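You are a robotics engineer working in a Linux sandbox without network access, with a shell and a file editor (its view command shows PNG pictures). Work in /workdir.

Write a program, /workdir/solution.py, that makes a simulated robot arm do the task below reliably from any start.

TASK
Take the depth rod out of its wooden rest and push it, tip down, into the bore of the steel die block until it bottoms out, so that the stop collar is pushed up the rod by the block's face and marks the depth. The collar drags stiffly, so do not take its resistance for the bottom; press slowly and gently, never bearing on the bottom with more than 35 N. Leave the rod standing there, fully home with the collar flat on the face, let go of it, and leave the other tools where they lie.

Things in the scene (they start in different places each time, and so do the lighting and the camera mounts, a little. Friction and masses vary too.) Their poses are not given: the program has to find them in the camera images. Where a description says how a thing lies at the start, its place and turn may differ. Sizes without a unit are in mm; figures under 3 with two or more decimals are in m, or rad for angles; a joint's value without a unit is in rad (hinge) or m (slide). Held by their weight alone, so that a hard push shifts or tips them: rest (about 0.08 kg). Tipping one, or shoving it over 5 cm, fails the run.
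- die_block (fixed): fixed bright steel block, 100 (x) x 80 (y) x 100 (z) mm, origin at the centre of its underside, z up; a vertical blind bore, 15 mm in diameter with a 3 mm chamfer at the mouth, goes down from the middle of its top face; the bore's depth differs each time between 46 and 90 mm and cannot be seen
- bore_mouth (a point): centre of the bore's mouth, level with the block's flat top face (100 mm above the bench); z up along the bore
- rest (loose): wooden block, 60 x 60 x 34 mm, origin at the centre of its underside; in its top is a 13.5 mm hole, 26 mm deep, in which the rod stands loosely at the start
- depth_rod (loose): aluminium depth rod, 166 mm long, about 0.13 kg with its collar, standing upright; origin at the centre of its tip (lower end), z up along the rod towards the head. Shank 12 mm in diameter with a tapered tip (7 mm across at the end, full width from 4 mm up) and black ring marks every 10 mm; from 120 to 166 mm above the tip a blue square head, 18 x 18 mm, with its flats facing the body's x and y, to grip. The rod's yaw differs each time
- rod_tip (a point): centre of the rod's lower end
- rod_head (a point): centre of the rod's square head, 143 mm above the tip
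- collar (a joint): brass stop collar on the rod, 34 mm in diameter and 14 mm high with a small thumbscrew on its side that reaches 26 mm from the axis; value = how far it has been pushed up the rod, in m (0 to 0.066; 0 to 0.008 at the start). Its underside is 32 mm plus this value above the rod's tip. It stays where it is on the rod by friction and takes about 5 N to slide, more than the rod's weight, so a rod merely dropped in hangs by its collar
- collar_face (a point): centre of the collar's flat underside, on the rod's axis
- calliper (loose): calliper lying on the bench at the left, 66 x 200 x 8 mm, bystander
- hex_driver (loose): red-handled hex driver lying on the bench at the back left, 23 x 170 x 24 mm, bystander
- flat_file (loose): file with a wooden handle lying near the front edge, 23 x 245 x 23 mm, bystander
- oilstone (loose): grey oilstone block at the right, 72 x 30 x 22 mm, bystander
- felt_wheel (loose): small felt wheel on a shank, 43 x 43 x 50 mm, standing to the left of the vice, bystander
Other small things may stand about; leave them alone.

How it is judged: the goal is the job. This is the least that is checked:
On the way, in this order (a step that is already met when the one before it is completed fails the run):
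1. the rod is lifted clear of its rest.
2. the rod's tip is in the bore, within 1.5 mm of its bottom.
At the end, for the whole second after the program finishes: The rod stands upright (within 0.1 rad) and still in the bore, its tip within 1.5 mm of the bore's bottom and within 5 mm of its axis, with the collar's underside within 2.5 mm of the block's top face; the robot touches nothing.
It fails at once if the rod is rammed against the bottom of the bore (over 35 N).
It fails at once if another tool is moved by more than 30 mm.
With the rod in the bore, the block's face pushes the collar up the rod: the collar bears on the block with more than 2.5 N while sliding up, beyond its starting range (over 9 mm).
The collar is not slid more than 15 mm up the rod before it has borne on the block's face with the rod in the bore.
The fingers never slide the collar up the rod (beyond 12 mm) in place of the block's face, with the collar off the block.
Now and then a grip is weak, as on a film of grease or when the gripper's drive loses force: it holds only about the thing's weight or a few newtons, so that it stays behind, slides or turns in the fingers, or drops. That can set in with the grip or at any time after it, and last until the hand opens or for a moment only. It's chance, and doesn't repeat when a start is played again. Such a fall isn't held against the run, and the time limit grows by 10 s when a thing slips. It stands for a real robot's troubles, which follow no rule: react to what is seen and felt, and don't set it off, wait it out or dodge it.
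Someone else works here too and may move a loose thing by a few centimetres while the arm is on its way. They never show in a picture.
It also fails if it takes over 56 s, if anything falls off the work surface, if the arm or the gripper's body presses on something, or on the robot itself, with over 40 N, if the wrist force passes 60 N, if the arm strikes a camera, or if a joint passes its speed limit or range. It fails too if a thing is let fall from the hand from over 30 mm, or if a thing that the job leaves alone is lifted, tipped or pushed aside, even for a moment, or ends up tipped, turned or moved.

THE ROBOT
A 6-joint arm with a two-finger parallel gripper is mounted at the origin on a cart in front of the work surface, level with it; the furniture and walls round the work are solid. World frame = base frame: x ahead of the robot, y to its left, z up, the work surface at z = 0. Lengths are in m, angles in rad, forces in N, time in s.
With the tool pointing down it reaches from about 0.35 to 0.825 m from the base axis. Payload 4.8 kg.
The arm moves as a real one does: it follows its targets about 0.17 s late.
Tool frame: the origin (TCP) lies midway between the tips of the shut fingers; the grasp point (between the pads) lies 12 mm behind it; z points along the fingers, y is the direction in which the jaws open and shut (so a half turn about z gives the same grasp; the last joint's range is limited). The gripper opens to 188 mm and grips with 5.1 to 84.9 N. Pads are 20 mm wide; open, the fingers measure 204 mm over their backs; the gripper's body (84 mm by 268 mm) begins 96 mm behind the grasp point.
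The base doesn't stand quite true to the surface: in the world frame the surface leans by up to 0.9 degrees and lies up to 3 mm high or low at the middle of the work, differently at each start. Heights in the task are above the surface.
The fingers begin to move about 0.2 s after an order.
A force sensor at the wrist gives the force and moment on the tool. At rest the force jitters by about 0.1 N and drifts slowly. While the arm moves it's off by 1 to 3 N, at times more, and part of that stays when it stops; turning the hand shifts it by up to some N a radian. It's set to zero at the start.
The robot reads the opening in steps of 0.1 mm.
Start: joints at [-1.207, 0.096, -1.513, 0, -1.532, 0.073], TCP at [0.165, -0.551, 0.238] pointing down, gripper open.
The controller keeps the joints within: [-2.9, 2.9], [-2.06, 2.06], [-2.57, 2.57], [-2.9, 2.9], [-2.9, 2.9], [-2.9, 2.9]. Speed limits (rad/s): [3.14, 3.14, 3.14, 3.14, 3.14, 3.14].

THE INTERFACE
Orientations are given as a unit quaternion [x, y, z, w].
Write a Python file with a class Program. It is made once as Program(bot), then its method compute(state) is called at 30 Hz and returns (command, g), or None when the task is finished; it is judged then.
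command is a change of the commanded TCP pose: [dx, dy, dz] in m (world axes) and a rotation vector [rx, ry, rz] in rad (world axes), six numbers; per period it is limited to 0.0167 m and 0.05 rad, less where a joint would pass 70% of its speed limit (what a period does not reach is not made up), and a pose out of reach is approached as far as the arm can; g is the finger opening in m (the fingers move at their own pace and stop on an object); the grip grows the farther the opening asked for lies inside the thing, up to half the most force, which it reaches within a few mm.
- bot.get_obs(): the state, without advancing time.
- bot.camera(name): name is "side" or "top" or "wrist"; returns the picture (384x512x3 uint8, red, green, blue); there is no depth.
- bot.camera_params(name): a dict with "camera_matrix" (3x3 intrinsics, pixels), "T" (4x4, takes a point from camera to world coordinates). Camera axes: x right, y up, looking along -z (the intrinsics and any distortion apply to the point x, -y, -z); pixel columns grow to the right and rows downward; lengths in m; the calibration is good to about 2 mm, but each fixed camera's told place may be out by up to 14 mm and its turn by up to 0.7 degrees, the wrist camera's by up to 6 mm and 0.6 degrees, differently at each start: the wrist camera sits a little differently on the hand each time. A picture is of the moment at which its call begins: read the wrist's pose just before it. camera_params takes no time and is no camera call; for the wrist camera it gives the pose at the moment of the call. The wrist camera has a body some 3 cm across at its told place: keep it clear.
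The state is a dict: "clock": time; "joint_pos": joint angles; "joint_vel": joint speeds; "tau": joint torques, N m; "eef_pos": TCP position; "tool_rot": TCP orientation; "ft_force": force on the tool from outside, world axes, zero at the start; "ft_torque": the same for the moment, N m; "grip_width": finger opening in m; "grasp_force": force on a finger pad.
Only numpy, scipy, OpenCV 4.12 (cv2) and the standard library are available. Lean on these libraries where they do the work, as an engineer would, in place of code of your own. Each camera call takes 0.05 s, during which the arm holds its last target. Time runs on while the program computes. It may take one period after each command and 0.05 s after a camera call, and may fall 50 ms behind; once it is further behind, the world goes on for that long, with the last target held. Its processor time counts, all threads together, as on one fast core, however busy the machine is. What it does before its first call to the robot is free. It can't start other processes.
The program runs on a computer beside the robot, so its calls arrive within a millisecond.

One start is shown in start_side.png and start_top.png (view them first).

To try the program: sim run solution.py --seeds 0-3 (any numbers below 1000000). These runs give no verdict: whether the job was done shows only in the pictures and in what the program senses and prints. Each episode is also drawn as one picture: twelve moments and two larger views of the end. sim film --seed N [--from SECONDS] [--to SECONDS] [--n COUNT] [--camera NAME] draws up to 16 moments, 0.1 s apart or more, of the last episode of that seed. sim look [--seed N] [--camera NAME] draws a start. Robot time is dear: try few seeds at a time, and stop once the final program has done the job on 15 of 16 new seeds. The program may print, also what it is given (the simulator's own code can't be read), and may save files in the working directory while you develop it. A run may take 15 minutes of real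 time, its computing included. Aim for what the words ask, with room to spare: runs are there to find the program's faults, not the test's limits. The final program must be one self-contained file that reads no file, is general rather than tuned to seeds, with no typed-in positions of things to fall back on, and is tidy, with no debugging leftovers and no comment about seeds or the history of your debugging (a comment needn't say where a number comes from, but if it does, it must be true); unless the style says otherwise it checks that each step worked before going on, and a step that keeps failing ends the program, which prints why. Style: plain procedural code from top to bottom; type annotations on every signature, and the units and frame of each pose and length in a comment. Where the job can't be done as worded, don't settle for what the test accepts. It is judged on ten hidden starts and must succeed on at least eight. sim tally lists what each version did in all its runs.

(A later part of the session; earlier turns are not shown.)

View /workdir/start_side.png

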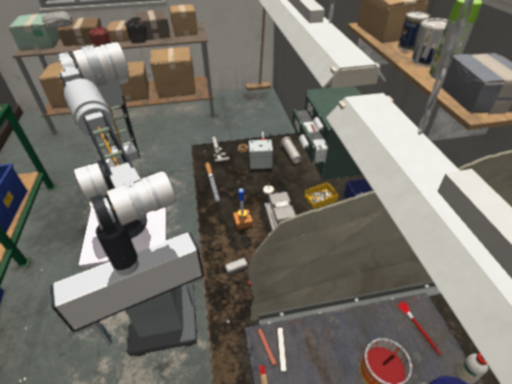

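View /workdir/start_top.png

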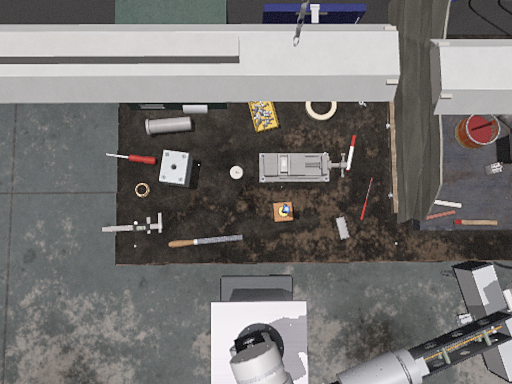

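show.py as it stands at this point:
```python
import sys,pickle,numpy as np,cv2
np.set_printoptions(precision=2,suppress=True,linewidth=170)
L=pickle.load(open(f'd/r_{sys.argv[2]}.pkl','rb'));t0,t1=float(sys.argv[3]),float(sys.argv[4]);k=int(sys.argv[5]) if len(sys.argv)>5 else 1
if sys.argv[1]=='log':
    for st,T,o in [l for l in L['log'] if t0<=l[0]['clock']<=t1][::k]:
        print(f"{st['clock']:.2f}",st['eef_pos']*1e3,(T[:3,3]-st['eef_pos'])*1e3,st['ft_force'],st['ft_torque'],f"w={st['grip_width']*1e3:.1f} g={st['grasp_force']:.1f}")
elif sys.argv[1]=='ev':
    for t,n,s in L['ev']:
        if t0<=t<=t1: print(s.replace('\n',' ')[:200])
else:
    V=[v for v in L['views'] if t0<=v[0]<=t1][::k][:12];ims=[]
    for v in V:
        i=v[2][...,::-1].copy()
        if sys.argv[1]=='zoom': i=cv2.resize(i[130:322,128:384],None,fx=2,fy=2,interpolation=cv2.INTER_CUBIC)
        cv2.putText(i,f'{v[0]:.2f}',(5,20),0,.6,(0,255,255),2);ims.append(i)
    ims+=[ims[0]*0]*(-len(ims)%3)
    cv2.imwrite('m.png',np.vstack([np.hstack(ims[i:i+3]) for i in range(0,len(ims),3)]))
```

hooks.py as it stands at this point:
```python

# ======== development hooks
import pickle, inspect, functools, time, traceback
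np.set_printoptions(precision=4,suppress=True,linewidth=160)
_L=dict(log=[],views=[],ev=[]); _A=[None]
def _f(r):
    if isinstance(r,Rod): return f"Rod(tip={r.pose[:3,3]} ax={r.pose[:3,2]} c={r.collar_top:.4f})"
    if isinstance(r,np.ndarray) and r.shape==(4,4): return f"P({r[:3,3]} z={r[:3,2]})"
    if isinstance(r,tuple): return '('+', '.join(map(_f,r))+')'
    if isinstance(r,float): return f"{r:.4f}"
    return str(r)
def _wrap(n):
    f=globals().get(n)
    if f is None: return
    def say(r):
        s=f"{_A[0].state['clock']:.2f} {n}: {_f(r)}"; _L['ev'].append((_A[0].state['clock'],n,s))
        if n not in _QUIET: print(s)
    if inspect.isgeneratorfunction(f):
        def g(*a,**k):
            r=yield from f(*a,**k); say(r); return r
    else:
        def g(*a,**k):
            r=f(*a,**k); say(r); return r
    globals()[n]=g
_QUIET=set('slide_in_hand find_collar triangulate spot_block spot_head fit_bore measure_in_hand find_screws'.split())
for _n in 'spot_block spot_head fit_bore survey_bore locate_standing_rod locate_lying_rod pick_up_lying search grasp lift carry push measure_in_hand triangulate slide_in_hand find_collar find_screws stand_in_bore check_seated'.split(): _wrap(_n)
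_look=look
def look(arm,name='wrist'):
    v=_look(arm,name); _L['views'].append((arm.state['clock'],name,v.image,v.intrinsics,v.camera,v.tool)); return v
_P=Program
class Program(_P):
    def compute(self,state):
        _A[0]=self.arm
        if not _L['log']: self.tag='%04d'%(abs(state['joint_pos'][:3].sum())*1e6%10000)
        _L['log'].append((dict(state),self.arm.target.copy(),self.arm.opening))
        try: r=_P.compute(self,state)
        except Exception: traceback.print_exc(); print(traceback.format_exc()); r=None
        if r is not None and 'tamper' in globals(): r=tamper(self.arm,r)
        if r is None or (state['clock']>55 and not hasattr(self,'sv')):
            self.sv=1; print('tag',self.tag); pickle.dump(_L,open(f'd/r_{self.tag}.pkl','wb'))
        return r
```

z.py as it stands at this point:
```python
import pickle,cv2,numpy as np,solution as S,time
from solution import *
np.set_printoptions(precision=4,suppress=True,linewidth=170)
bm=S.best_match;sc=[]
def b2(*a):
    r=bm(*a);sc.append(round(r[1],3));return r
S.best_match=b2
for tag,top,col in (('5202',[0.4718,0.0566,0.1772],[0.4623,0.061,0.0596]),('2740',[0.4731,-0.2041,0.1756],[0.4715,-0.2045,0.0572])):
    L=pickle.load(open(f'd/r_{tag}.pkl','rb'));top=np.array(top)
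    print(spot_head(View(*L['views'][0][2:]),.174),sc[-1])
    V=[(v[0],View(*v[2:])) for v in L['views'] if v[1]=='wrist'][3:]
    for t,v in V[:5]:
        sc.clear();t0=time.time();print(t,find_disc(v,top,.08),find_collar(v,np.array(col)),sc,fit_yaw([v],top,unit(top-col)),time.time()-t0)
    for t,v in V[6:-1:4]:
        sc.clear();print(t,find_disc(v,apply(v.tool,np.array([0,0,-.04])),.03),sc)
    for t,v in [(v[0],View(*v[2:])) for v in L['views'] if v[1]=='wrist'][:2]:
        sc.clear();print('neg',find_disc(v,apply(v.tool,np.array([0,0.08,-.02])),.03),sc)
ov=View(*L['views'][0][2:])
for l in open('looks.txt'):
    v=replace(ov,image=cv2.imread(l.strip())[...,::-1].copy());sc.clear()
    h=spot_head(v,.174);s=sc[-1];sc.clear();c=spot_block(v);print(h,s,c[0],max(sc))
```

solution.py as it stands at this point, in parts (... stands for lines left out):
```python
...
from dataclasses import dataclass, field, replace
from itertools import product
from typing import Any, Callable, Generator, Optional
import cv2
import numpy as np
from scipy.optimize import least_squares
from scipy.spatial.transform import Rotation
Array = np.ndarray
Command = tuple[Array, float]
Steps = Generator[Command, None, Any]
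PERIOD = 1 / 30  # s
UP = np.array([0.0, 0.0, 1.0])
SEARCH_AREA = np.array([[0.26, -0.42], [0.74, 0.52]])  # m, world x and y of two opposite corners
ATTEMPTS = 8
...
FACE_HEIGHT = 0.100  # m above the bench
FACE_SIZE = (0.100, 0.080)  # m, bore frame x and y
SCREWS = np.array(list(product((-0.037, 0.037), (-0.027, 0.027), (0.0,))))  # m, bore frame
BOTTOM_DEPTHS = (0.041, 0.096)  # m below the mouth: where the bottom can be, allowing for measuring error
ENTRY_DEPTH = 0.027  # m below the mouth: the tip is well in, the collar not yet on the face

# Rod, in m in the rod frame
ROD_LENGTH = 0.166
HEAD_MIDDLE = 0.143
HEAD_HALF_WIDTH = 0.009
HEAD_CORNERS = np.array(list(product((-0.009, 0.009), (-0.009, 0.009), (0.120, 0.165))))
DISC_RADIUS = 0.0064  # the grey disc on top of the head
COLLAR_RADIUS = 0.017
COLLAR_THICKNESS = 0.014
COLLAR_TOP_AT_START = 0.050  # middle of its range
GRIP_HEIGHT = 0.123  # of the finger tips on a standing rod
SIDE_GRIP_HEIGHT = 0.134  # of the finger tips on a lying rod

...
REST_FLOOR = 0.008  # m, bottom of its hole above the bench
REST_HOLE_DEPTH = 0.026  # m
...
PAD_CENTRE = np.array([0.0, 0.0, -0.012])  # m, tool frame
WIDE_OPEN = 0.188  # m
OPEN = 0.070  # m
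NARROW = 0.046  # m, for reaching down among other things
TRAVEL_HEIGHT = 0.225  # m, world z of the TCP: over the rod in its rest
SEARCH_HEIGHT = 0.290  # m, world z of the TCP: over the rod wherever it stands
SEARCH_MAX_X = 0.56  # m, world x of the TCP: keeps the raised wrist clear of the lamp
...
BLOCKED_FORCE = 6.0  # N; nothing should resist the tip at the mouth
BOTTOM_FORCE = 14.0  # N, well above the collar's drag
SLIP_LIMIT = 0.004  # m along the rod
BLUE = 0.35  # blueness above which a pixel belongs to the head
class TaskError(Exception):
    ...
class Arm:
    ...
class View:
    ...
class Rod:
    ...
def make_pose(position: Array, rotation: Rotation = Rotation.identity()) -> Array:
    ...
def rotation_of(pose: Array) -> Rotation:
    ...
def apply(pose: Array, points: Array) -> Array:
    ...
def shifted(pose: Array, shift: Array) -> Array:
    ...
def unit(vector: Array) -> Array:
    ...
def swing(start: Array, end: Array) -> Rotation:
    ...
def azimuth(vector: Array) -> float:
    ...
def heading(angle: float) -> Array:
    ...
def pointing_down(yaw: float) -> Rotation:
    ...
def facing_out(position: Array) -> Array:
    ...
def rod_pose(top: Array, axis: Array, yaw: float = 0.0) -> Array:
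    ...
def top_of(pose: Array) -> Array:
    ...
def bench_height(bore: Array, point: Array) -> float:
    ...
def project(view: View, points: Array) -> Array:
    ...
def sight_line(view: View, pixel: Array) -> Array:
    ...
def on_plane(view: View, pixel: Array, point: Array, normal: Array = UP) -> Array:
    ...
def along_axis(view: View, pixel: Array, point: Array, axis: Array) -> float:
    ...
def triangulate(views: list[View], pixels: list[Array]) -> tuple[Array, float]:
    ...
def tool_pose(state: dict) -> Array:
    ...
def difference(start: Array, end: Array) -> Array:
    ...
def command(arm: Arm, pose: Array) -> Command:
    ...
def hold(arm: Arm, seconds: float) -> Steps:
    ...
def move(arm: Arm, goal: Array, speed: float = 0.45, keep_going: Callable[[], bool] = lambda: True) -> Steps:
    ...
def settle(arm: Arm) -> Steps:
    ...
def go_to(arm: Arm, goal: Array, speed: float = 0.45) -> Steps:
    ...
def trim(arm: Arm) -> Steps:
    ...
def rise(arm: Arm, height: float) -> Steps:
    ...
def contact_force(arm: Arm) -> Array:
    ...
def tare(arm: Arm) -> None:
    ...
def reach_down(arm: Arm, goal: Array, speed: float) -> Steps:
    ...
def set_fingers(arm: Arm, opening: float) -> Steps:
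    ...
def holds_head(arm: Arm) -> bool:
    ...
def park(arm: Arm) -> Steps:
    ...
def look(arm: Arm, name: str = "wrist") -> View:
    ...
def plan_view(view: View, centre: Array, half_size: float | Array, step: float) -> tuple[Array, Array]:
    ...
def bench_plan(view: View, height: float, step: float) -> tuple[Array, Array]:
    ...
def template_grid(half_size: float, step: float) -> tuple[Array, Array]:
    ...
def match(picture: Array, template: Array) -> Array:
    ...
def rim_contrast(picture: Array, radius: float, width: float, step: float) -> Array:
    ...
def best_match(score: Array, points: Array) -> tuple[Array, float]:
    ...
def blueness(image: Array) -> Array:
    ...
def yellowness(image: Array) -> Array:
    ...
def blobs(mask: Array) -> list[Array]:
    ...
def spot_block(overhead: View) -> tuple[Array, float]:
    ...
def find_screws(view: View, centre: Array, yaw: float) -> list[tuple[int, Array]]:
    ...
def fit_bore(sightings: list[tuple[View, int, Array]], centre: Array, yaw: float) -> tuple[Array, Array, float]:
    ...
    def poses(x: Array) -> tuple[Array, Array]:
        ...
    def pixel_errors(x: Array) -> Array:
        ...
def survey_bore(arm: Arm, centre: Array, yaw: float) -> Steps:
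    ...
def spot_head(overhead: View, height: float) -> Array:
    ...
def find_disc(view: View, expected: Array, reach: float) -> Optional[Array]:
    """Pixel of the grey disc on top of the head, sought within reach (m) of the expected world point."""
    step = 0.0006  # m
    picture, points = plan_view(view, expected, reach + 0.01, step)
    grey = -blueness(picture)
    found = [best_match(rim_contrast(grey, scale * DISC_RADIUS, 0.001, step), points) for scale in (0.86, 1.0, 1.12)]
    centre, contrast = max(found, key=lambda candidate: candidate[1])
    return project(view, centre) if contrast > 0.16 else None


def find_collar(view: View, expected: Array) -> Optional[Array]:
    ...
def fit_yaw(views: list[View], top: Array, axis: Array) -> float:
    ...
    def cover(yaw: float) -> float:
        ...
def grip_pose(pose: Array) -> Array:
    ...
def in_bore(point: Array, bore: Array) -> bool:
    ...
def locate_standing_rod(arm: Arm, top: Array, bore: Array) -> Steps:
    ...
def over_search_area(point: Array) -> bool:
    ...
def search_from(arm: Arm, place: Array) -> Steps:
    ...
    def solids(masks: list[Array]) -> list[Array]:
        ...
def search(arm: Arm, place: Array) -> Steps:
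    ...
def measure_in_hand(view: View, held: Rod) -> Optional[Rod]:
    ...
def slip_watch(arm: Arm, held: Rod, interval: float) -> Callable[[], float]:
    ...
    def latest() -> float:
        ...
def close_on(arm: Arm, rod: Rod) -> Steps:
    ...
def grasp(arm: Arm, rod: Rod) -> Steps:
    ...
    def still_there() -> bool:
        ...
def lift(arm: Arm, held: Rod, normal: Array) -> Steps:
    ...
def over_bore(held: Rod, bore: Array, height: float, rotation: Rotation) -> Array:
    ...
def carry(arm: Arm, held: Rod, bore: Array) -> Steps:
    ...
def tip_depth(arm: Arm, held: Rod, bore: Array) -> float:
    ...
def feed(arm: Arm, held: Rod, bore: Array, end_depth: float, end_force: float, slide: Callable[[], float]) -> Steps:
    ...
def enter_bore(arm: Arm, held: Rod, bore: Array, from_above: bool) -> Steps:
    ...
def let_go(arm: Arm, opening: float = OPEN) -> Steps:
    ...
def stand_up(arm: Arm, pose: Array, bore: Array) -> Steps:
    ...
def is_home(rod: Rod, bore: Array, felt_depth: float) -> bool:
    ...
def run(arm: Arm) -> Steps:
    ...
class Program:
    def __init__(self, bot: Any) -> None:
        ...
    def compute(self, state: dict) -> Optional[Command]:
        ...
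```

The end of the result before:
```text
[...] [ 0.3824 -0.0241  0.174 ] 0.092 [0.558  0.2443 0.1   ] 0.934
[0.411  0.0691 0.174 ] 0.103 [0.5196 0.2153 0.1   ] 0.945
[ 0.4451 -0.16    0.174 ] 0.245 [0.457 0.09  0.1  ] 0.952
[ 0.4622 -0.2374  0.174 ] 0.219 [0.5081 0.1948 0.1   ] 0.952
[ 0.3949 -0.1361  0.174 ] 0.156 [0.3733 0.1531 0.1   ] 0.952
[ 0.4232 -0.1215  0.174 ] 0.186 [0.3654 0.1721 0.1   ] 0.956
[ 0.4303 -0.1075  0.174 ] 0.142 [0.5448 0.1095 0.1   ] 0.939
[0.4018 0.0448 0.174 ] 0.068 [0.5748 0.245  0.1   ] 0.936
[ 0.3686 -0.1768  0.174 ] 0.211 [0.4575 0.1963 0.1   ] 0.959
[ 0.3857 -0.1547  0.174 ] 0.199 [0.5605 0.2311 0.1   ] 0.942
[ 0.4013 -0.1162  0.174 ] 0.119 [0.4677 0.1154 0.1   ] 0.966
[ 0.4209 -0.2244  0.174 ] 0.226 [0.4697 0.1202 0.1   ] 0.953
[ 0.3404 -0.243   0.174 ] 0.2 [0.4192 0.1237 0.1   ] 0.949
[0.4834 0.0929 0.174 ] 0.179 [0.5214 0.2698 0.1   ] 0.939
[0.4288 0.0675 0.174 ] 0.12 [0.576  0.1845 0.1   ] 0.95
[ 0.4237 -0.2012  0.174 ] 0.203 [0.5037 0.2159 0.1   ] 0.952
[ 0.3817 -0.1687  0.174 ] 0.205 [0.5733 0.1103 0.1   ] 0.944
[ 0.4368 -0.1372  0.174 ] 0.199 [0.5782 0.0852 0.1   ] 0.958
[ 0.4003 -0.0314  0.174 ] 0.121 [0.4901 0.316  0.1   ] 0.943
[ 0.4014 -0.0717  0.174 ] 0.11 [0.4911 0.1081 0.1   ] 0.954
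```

```bash
cd /workdir; sed -i 's/DISC_RADIUS = 0.0064/DISC_RADIUS = 0.0061/; s/(0.86, 1.0, 1.12)/(0.84, 1.0, 1.15)/' solution.py
sed -i "s/^for _n in .*/for _n in 'spot_block spot_head fit_bore survey_bore locate_standing_rod search search_from grasp lift carry feed enter_bore stand_up measure_in_hand triangulate find_disc find_collar find_screws is_home close_on reach_down'.split(): _wrap(_n)/; s/^_QUIET=set('/_QUIET=set('find_disc close_on reach_down /" hooks.py
cat >> hooks.py <<'E'
_ih=is_home
def is_home(rod,bore,d):
    p=np.linalg.inv(bore)@rod.pose; print('   check: tip xy',p[:2,3]*1e3,'depth err %.1f gap %.1f lean %.3f'%((p[2,3]+d)*1e3,(p[2,3]+rod.collar_top-.014)*1e3,np.arccos(min(1,p[2,2]))))
    weak=[round(l[0]['clock'],1) for l in _L['log'] if l[2]==0 and 1<l[0]['grasp_force']<30]; print('   low grip at',sorted(set(weak)))
    return _ih(rod,bore,d)
E
cat solution.py hooks.py > dbg.py; sim run dbg.py --seeds 18-21
```

```text
seed 18: ran (37.57 s)
  peaks (forces smoothed over 0.04 s; joint_speed as a share of its limit): {'wrist_N': 14.54, 'joint_speed': 0.56}
  printed:
    6.38 survey_bore: P([0.3933 0.1584 0.1024] z=[-0.0202  0.0012  0.9998])
    9.78 locate_standing_rod: Rod(tip=[ 0.4177 -0.1482  0.0103] ax=[-0.0123  0.0014  0.9999] c=0.0491)
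    12.00 grasp: Rod(tip=[-0.0005  0.      0.1222] ax=[ 0.0021  0.     -1.    ] c=0.0491)
    13.28 lift: True
    15.57 carry: Rod(tip=[0.0002 0.     0.1226] ax=[-0.0036 -0.     -1.    ] c=0.0491)
    19.83 feed: (reached, 0.0273)
    19.83 enter_bore: True
    25.17 feed: (firm, 0.0612)
    28.85 locate_standing_rod: Rod(tip=[0.3938 0.1579 0.0361] ax=[-0.0213 -0.0076  0.9997] c=0.0753)
       check: tip xy [0.6329 0.7713] depth err -5.1 gap -5.0 lean 0.009
       low grip at []
    28.85 is_home: False
    31.20 grasp: Rod(tip=[ 0.0007 -0.      0.1199] ax=[-0.0072 -0.     -1.    ] c=0.0753)
    32.48 feed: (firm, 0.0634)
    36.22 locate_standing_rod: Rod(tip=[0.3933 0.1578 0.0417] ax=[-0.0128 -0.0011  0.9999] c=0.0735)
       check: tip xy [0.959  1.0252] depth err 2.6 gap -1.3 lean 0.008
       low grip at []
    36.22 is_home: True
    Done: the rod is home, 63 mm deep
    tag 2022
seed 19: ran (30.97 s)
  peaks (forces smoothed over 0.04 s; joint_speed as a share of its limit): {'wrist_N': 14.93, 'joint_speed': 0.4}
  printed:
    9.35 survey_bore: P([0.3901 0.1632 0.1007] z=[-0.0106 -0.0062  0.9999])
    11.38 locate_standing_rod: Rod(tip=[ 0.4511 -0.1465  0.0077] ax=[-0.0118 -0.0051  0.9999] c=0.0477)
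    13.73 grasp: Rod(tip=[-0.0006 -0.      0.1224] ax=[ 0.0011  0.     -1.    ] c=0.0477)
    15.02 lift: True
    17.33 carry: Rod(tip=[0.0002 0.     0.1227] ax=[-0.0045  0.     -1.    ] c=0.0477)
    21.53 feed: (reached, 0.0270)
    21.53 enter_bore: True
    25.90 feed: (firm, 0.0554)
    29.62 locate_standing_rod: Rod(tip=[0.3905 0.1629 0.046 ] ax=[-0.0119 -0.008   0.9999] c=0.0689)
       check: tip xy [-0.1919  0.6693] depth err 0.7 gap 0.2 lean 0.002
       low grip at []
    29.62 is_home: True
    Done: the rod is home, 55 mm deep
    tag 1959
seed 20: ran (33.27 s)
  peaks (forces smoothed over 0.04 s; joint_speed as a share of its limit): {'wrist_N': 14.65, 'joint_speed': 0.4}
  printed:
    6.48 survey_bore: P([0.5702 0.0921 0.1017] z=[-0.0079  0.0067  0.9999])
    9.45 locate_standing_rod: Rod(tip=[ 0.455  -0.1371  0.0116] ax=[-0.0044  0.0125  0.9999] c=0.0492)
    12.43 grasp: Rod(tip=[-0.0004 -0.      0.1247] ax=[ 0.004  0.    -1.   ] c=0.0492)
    13.72 lift: True
    15.77 carry: Rod(tip=[-0.0001 -0.      0.1247] ax=[ 0.0013 -0.     -1.    ] c=0.0492)
    19.18 feed: (reached, 0.0275)
    19.18 enter_bore: True
    28.07 feed: (firm, 0.0858)
    31.92 locate_standing_rod: Rod(tip=[0.5696 0.0915 0.015 ] ax=[-0.0101  0.0082  0.9999] c=0.1010)
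       check: tip xy [-1.3456 -0.0048] depth err -0.9 gap 0.3 lean 0.003
       low grip at []
    31.92 is_home: True
    Done: the rod is home, 86 mm deep
    tag 5105
seed 21: stopped at 16.30 s: the arm or the gripper's body pressed on something with over 40 N (arm wrist2 on bench_light_2_c6) (16.3 s)
  peaks (forces smoothed over 0.04 s; joint_speed as a share of its limit): {'wrist_N': 5.53, 'joint_speed': 0.4}
  printed:
    7.15 survey_bore: P([0.6132 0.2375 0.0998] z=[0.0098 0.0044 0.9999])
    10.18 locate_standing_rod: Rod(tip=[0.4444 0.0233 0.0123] ax=[0.0098 0.0044 0.9999] c=0.0500)
    13.17 grasp: Rod(tip=[0.0007 0.     0.1231] ax=[-0.0052  0.     -1.    ] c=0.0500)
    14.50 lift: True
seed 18 drawn, picture: /workdir/pics/film_9_18.png
seed 19 drawn, picture: /workdir/pics/film_9_19.png
seed 20 drawn, picture: /workdir/pics/film_9_20.png
seed 21 drawn, picture: /workdir/pics/film_9_21.png
4 run
```

View /workdir/pics/film_9_21.png

```bash
cd /workdir; for t in 2022 1959 5105; do python show.py ev $t 0 40 | grep -E "fit_bore|triang|screws" | sed 's/np.int64//g; s/array//g'; done; python show.py log 2022 24.5 27 3;  python show.py log 1959 17 22 4
cat > z.py <<'E'
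import pickle,cv2,numpy as np
ims=[]
for tag,ix in (('2022',(1,2,3)),('1959',(1,2,3))):
    V=pickle.load(open(f'd/r_{tag}.pkl','rb'))['views'];ims+=[V[i][2] for i in ix]
V=pickle.load(open(f'd/r_2022.pkl','rb'))['views'];ims+=[v[2] for v in V if 26<v[0]<29.1][:3]
cv2.imwrite('m.png',np.vstack([np.hstack(ims[i:i+3]) for i in (0,3,6)])[...,::-1])
E
python z.py
```

View /workdir/m.png

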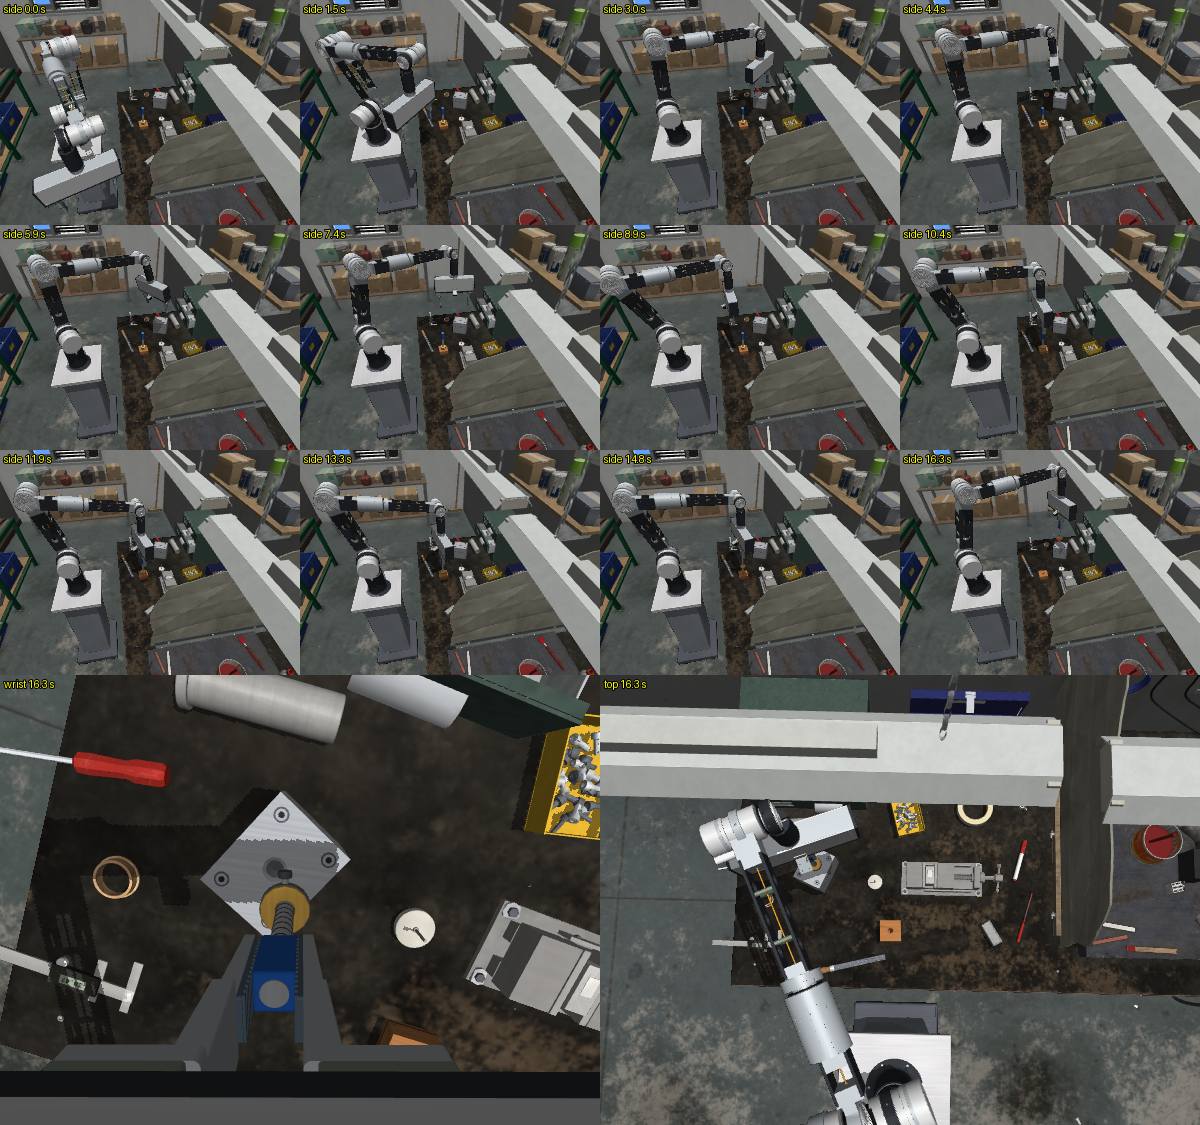

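```text
2.95 find_screws: [((0), ([139.3152, 155.1715])), ((1), ([199.6796, 136.6938])), ((2), ([169.6062, 233.0986]))]
4.67 find_screws: [((0), ([261.379 , 143.6174])), ((1), ([304.9442, 189.3803])), ((2), ([198.4338, 203.2038])), ((3), ([241.9773, 249.3818]))]
6.38 find_screws: [((0), ([362.3107, 187.7017])), ((2), ([280.5473, 158.4385])), ((3), ([259.0863, 216.1407]))]
6.38 fit_bore: (P([0.3933 0.1584 0.1024] z=[-0.0202  0.0012  0.9998]), P([-0.001   0.0024 -0.0038] z=[-0.0012 -0.0023  1.    ]), 0.0306)
9.78 triangulate: ([ 0.4157 -0.1479  0.1763], 0.1347)
9.78 triangulate: ([ 0.4171 -0.1481  0.0593], 0.3037)
28.85 triangulate: ([0.3902 0.1566 0.2021], 0.2828)
28.85 triangulate: ([0.3922 0.1573 0.1114], 0.1843)
36.22 triangulate: ([0.3911 0.1576 0.2076], 0.0208)
36.22 triangulate: ([0.3923 0.1577 0.1151], 0.1126)
2.98 find_screws: []
4.73 find_screws: []
6.42 find_screws: [((0), ([352.3439, 190.6235])), ((1), ([326.3475, 243.8891])), ((2), ([273.4792, 158.8871]))]
7.53 find_screws: [((0), ([313.5417, 166.9973])), ((1), ([319.8334, 227.0535])), ((2), ([229.1047, 177.8615]))]
9.35 find_screws: [((0), ([204.7572, 142.2133])), ((1), ([265.6005, 159.133 ])), ((2), ([184.1245, 224.1408])), ((3), ([243.0123, 241.5336]))]
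9.35 fit_bore: (P([0.3901 0.1632 0.1007] z=[-0.0106 -0.0062  0.9999]), P([ 0.0028  0.0003 -0.0015] z=[-0.0022  0.0035  1.    ]), 0.0243)
11.38 triangulate: ([ 0.4491 -0.1473  0.1736], 0.1292)
11.38 triangulate: ([ 0.4505 -0.1467  0.0554], 0.0146)
29.62 triangulate: ([0.3886 0.1615 0.212 ], 0.1625)
29.62 triangulate: ([0.3897 0.1623 0.1149], 0.2447)
2.98 find_screws: [((0), ([213.1286, 194.2413])), ((1), ([182.1502, 242.4798])), ((2), ([138.4049, 148.8583])), ((3), ([108.9614, 200.1977]))]
4.77 find_screws: [((0), ([255.0791, 225.2106])), ((1), ([192.3088, 218.5437])), ((2), ([264.0548, 139.4212]))]
6.48 find_screws: [((0), ([284.8367, 214.1179])), ((1), ([262.7442, 156.9045])), ((2), ([366.3203, 184.5593])), ((3), ([346.7501, 124.9818]))]
6.48 fit_bore: (P([0.5702 0.0921 0.1017] z=[-0.0079  0.0067  0.9999]), P([ 0.0002 -0.0009 -0.0036] z=[-0.0012 -0.0038  1.    ]), 0.0234)
9.45 triangulate: ([ 0.4543 -0.135   0.1776], 0.2099)
9.45 triangulate: ([ 0.4548 -0.1364  0.0608], 0.1600)
31.92 triangulate: ([0.5679 0.0929 0.181 ], 0.2232)
31.92 triangulate: ([0.5686 0.0923 0.116 ], 0.1384)
24.52 [392.09 158.16 163.83] [-0.49 -0.48 -3.67] [-0.01 -0.66 11.7 ] [-0.01  0.06  0.01] w=17.8 g=42.4
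24.67 [392.09 158.17 163.82] [-0.48 -0.49 -3.84] [-0.14 -0.54 13.54] [0.01 0.06 0.02] w=17.8 g=42.4
24.77 [392.08 158.16 163.81] [-0.47 -0.48 -3.9 ] [-0.13 -0.62 14.07] [0.02 0.06 0.02] w=17.8 g=42.4
24.92 [392.09 158.15 163.79] [-0.48 -0.47 -3.89] [-0.03 -0.64 14.34] [0.01 0.07 0.03] w=17.8 g=42.5
25.02 [392.09 158.14 163.79] [-0.48 -0.46 -3.87] [-0.03 -0.63 14.37] [0.02 0.06 0.01] w=17.8 g=42.5
25.17 [392.07 158.16 163.78] [-0.47 -0.48 -3.85] [ 0.17 -0.59 14.37] [0.03 0.06 0.01] w=17.8 g=42.5
25.27 [392.09 158.15 163.8 ] [-0.48 -0.47 -3.06] [ 0.05 -0.66 14.35] [0.03 0.05 0.  ] w=17.8 g=42.5
25.37 [392.1  158.15 163.8 ] [-0.49 -0.47 -2.27] [-0.01 -0.59 14.37] [0.03 0.06 0.01] w=17.8 g=42.5
25.47 [392.09 158.16 163.81] [-0.48 -0.48 -1.47] [-0.02 -0.64 14.36] [0.02 0.05 0.01] w=17.8 g=42.5
25.57 [392.07 158.15 163.77] [-0.46 -0.47 -0.64] [ 0.03 -0.63 14.41] [0.02 0.06 0.01] w=17.8 g=42.5
25.67 [392.08 158.16 163.79] [-0.47 -0.48  0.15] [ 0.29 -0.47 14.3 ] [0.04 0.01 0.01] w=17.8 g=42.5
25.77 [392.06 158.13 163.78] [-0.46 -0.45  0.95] [ 0.21 -0.49 14.24] [0.06 0.01 0.  ] w=17.8 g=42.5
25.87 [392.05 158.16 163.83] [-0.44 -0.48  1.71] [ 0.3  -0.56 11.52] [ 0.02 -0.02  0.02] w=17.8 g=42.4
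25.97 [392.02 158.19 163.85] [-0.41 -0.51  2.48] [ 0.27 -0.74  8.88] [ 0.01 -0.02  0.01] w=17.8 g=42.4
26.07 [391.97 158.19 163.87] [-0.36 -0.51  3.26] [ 0.5  -0.51  6.49] [ 0.01 -0.07  0.  ] w=17.8 g=42.4
26.17 [391.74 158.15 163.89] [-0.13 -0.47  3.89] [ 0.78 -0.16  3.68] [ 0.11 -0.24  0.01] w=17.8 g=42.4
26.27 [391.06 157.94 163.97] [ 0.55 -0.26  4.04] [ 1.47  0.34 -2.45] [ 0.25 -0.41  0.01] w=17.8 g=42.4
26.37 [391.06 157.96 164.94] [ 0.55 -0.28  3.08] [ 1.68  0.05 -2.76] [ 0.29 -0.41  0.02] w=17.8 g=42.4
26.47 [390.75 157.77 166.06] [ 0.86 -0.09  1.95] [ 0.04 -0.45 -1.7 ] [0.05 0.05 0.02] w=20.5 g=0.0
26.57 [390.55 157.65 166.78] [1.06 0.03 1.24] [-0.22 -0.73 -1.7 ] [0.03 0.02 0.01] w=40.1 g=0.0
26.67 [390.88 157.83 167.24] [ 0.73 -0.15  0.78] [-0.46 -0.72 -1.57] [0.05 0.02 0.03] w=62.8 g=0.0
26.77 [391.07 157.95 167.51] [ 0.54 -0.27  0.5 ] [-0.26 -0.34 -1.76] [0.07 0.01 0.02] w=69.2 g=0.0
26.87 [391.27 158.05 168.13] [ 0.33 -0.37 -0.12] [-0.26  0.11 -1.38] [0.05 0.02 0.01] w=69.9 g=0.0
26.97 [391.3  158.17 168.61] [ 0.31 -0.48 11.35] [ 0.21 -0.03 -2.37] [0.05 0.01 0.01] w=70.0 g=0.0
17.00 [401.75 150.01 261.33] [-12.63  11.99  -3.5 ] [-0.51  3.05 -3.8 ] [0.21 0.11 0.  ] w=17.8 g=42.2
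17.13 [393.55 162.17 260.91] [-4.69  0.25 -3.07] [-0.88  1.23 -3.25] [ 0.13  0.09 -0.01] w=17.8 g=42.2
17.27 [390.36 163.42 259.33] [-1.5 -1.  -1.5] [-0.17  0.43 -3.3 ] [ 0.03  0.05 -0.01] w=17.8 g=42.2
17.45 [389.31 162.84 258.18] [ 0.35  0.23 -0.86] [-0.42  0.44 -3.31] [ 0.02 -0.   -0.02] w=17.8 g=42.2
17.58 [388.35 162.34 256.29] [ 1.1   0.54 -8.95] [-0.56 -0.   -3.38] [ 0.04  0.02 -0.01] w=17.8 g=42.2
17.72 [388.15 162.22 248.8 ] [  1.03   0.43 -13.9 ] [-0.29 -0.02 -3.57] [ 0.04 -0.01 -0.  ] w=17.8 g=42.2
17.85 [388.14 162.23 238.19] [ 0.91  0.32 -8.83] [-0.44  0.16 -4.74] [ 0.04  0.   -0.  ] w=17.8 g=42.2
17.98 [388.11 162.22 231.04] [ 0.95  0.34 -1.68] [-0.29  0.23 -3.25] [ 0.03 -0.    0.  ] w=17.8 g=42.2
18.12 [388.37 162.35 229.15] [0.69 0.2  0.21] [-0.18  0.12 -3.57] [ 0.04 -0.02 -0.01] w=17.8 g=42.2
18.25 [388.52 162.41 228.65] [0.54 0.14 0.71] [-0.43  0.46 -3.46] [ 0.09  0.01 -0.  ] w=17.8 g=42.2
18.38 [388.76 162.06 228.43] [0.3  0.5  0.93] [-0.05  0.35 -3.25] [ 0.02 -0.01  0.01] w=17.8 g=42.2
18.52 [388.82 161.9  228.34] [0.24 0.65 1.02] [-0.11  0.17 -3.18] [ 0.05 -0.01 -0.  ] w=17.8 g=42.2
18.65 [388.83 161.87 228.32] [0.23 0.68 1.04] [-0.02  0.25 -3.3 ] [ 0.03 -0.02  0.  ] w=17.8 g=42.2
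18.78 [388.83 161.89 228.32] [0.23 0.67 1.04] [-0.23  0.32 -3.2 ] [ 0.04 -0.01  0.  ] w=17.8 g=42.2
18.92 [388.83 161.9  228.31] [0.23 0.66 1.05] [-0.24  0.39 -3.21] [ 0.04 -0.   -0.01] w=17.8 g=42.2
19.10 [388.83 161.88 228.32] [ 0.36  0.91 -0.79] [-0.07  0.3  -3.24] [ 0.05 -0.01 -0.01] w=17.8 g=42.2
19.23 [389.48 162.24 228.34] [-0.24  0.7  -2.14] [ 0.08  0.41 -3.52] [ 0.04 -0.01 -0.01] w=17.8 g=42.2
19.42 [390.57 162.83 228.32] [-1.62  0.1  -3.97] [-0.2   0.54 -3.08] [ 0.04  0.   -0.01] w=17.8 g=42.2
19.55 [391.06 163.38 227.48] [-2.36 -0.59 -4.46] [ 0.33  0.66 -3.1 ] [ 0.04 -0.02  0.  ] w=17.8 g=42.2
19.73 [389.83 163.22 224.36] [-1.47 -0.7  -3.18] [ 0.44  0.21 -2.87] [ 0.05 -0.   -0.01] w=17.8 g=42.2
19.87 [389.08 163.02 222.06] [-0.82 -0.63 -2.22] [-0.13 -0.27 -2.85] [ 0.03  0.   -0.01] w=17.8 g=42.2
20.05 [388.7  162.88 219.98] [-0.33 -0.59 -1.97] [-0.08  0.1  -2.89] [ 0.05 -0.01 -0.01] w=17.8 g=42.2
20.18 [388.71 162.91 218.5 ] [-0.22 -0.67 -2.08] [ 0.24  0.46 -3.24] [ 0.04 -0.02 -0.  ] w=17.8 g=42.2
20.37 [388.76 162.92 216.73] [-0.1  -0.77 -3.12] [-0.17  0.81 -2.78] [ 0.03 -0.02 -0.01] w=17.8 g=42.2
20.50 [388.79 162.94 214.65] [-0.03 -0.84 -3.41] [ 0.29  0.61 -3.34] [ 0.04 -0.   -0.  ] w=17.8 g=42.2
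20.68 [388.91 163.   212.09] [-0.02 -1.   -4.15] [-0.38  0.59 -3.21] [ 0.03 -0.02  0.01] w=17.8 g=42.2
20.82 [388.84 163.19 209.61] [ 0.11 -1.3  -4.07] [ 0.02  0.45 -3.04] [ 0.01  0.   -0.01] w=17.8 g=42.2
21.00 [388.96 163.26 206.92] [ 0.1  -1.56 -4.68] [-0.28  0.16 -3.09] [ 0.03 -0.01 -0.  ] w=17.8 g=42.2
21.13 [389.07 162.95 204.13] [ 0.02 -1.4  -4.29] [ 0.34  0.42 -2.94] [ 0.06 -0.02 -0.  ] w=17.8 g=42.2
21.32 [389.29 162.42 200.74] [-0.14 -0.89 -4.21] [ 0.29  0.09 -2.99] [ 0.04 -0.01 -0.  ] w=17.8 g=42.2
21.45 [389.3  162.21 197.85] [-0.13 -0.62 -3.72] [-0.31 -0.23 -3.27] [ 0.03  0.01 -0.01] w=17.8 g=42.2
21.68 [389.38 162.18 194.59] [-0.19 -0.55 -3.12] [-0.19 -0.04 -3.03] [ 0.04  0.   -0.  ] w=17.8 g=42.2
21.87 [389.38 162.19 191.94] [-0.16 -0.55 -2.06] [ 0.12  0.05 -3.52] [ 0.04 -0.   -0.01] w=17.8 g=42.2
22.00 [389.43 162.22 190.59] [-0.2  -0.57 -2.32] [ 0.39 -0.27 -3.07] [ 0.05 -0.01  0.  ] w=17.8 g=42.2
Traceback (most recent call last):
  File "/workdir/z.py", line 6, in <module>
    cv2.imwrite('m.png',np.vstack([np.hstack(ims[i:i+3]) for i in (0,3,6)])[...,::-1])
                        ~~~~~~~~~^^^^^^^^^^^^^^^^^^^^^^^^^^^^^^^^^^^^^^^^^^
ValueError: all the input array dimensions except for the concatenation axis must match exactly, but along dimension 1, the array at index 0 has size 1536 and the array at index 2 has size 1024
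```

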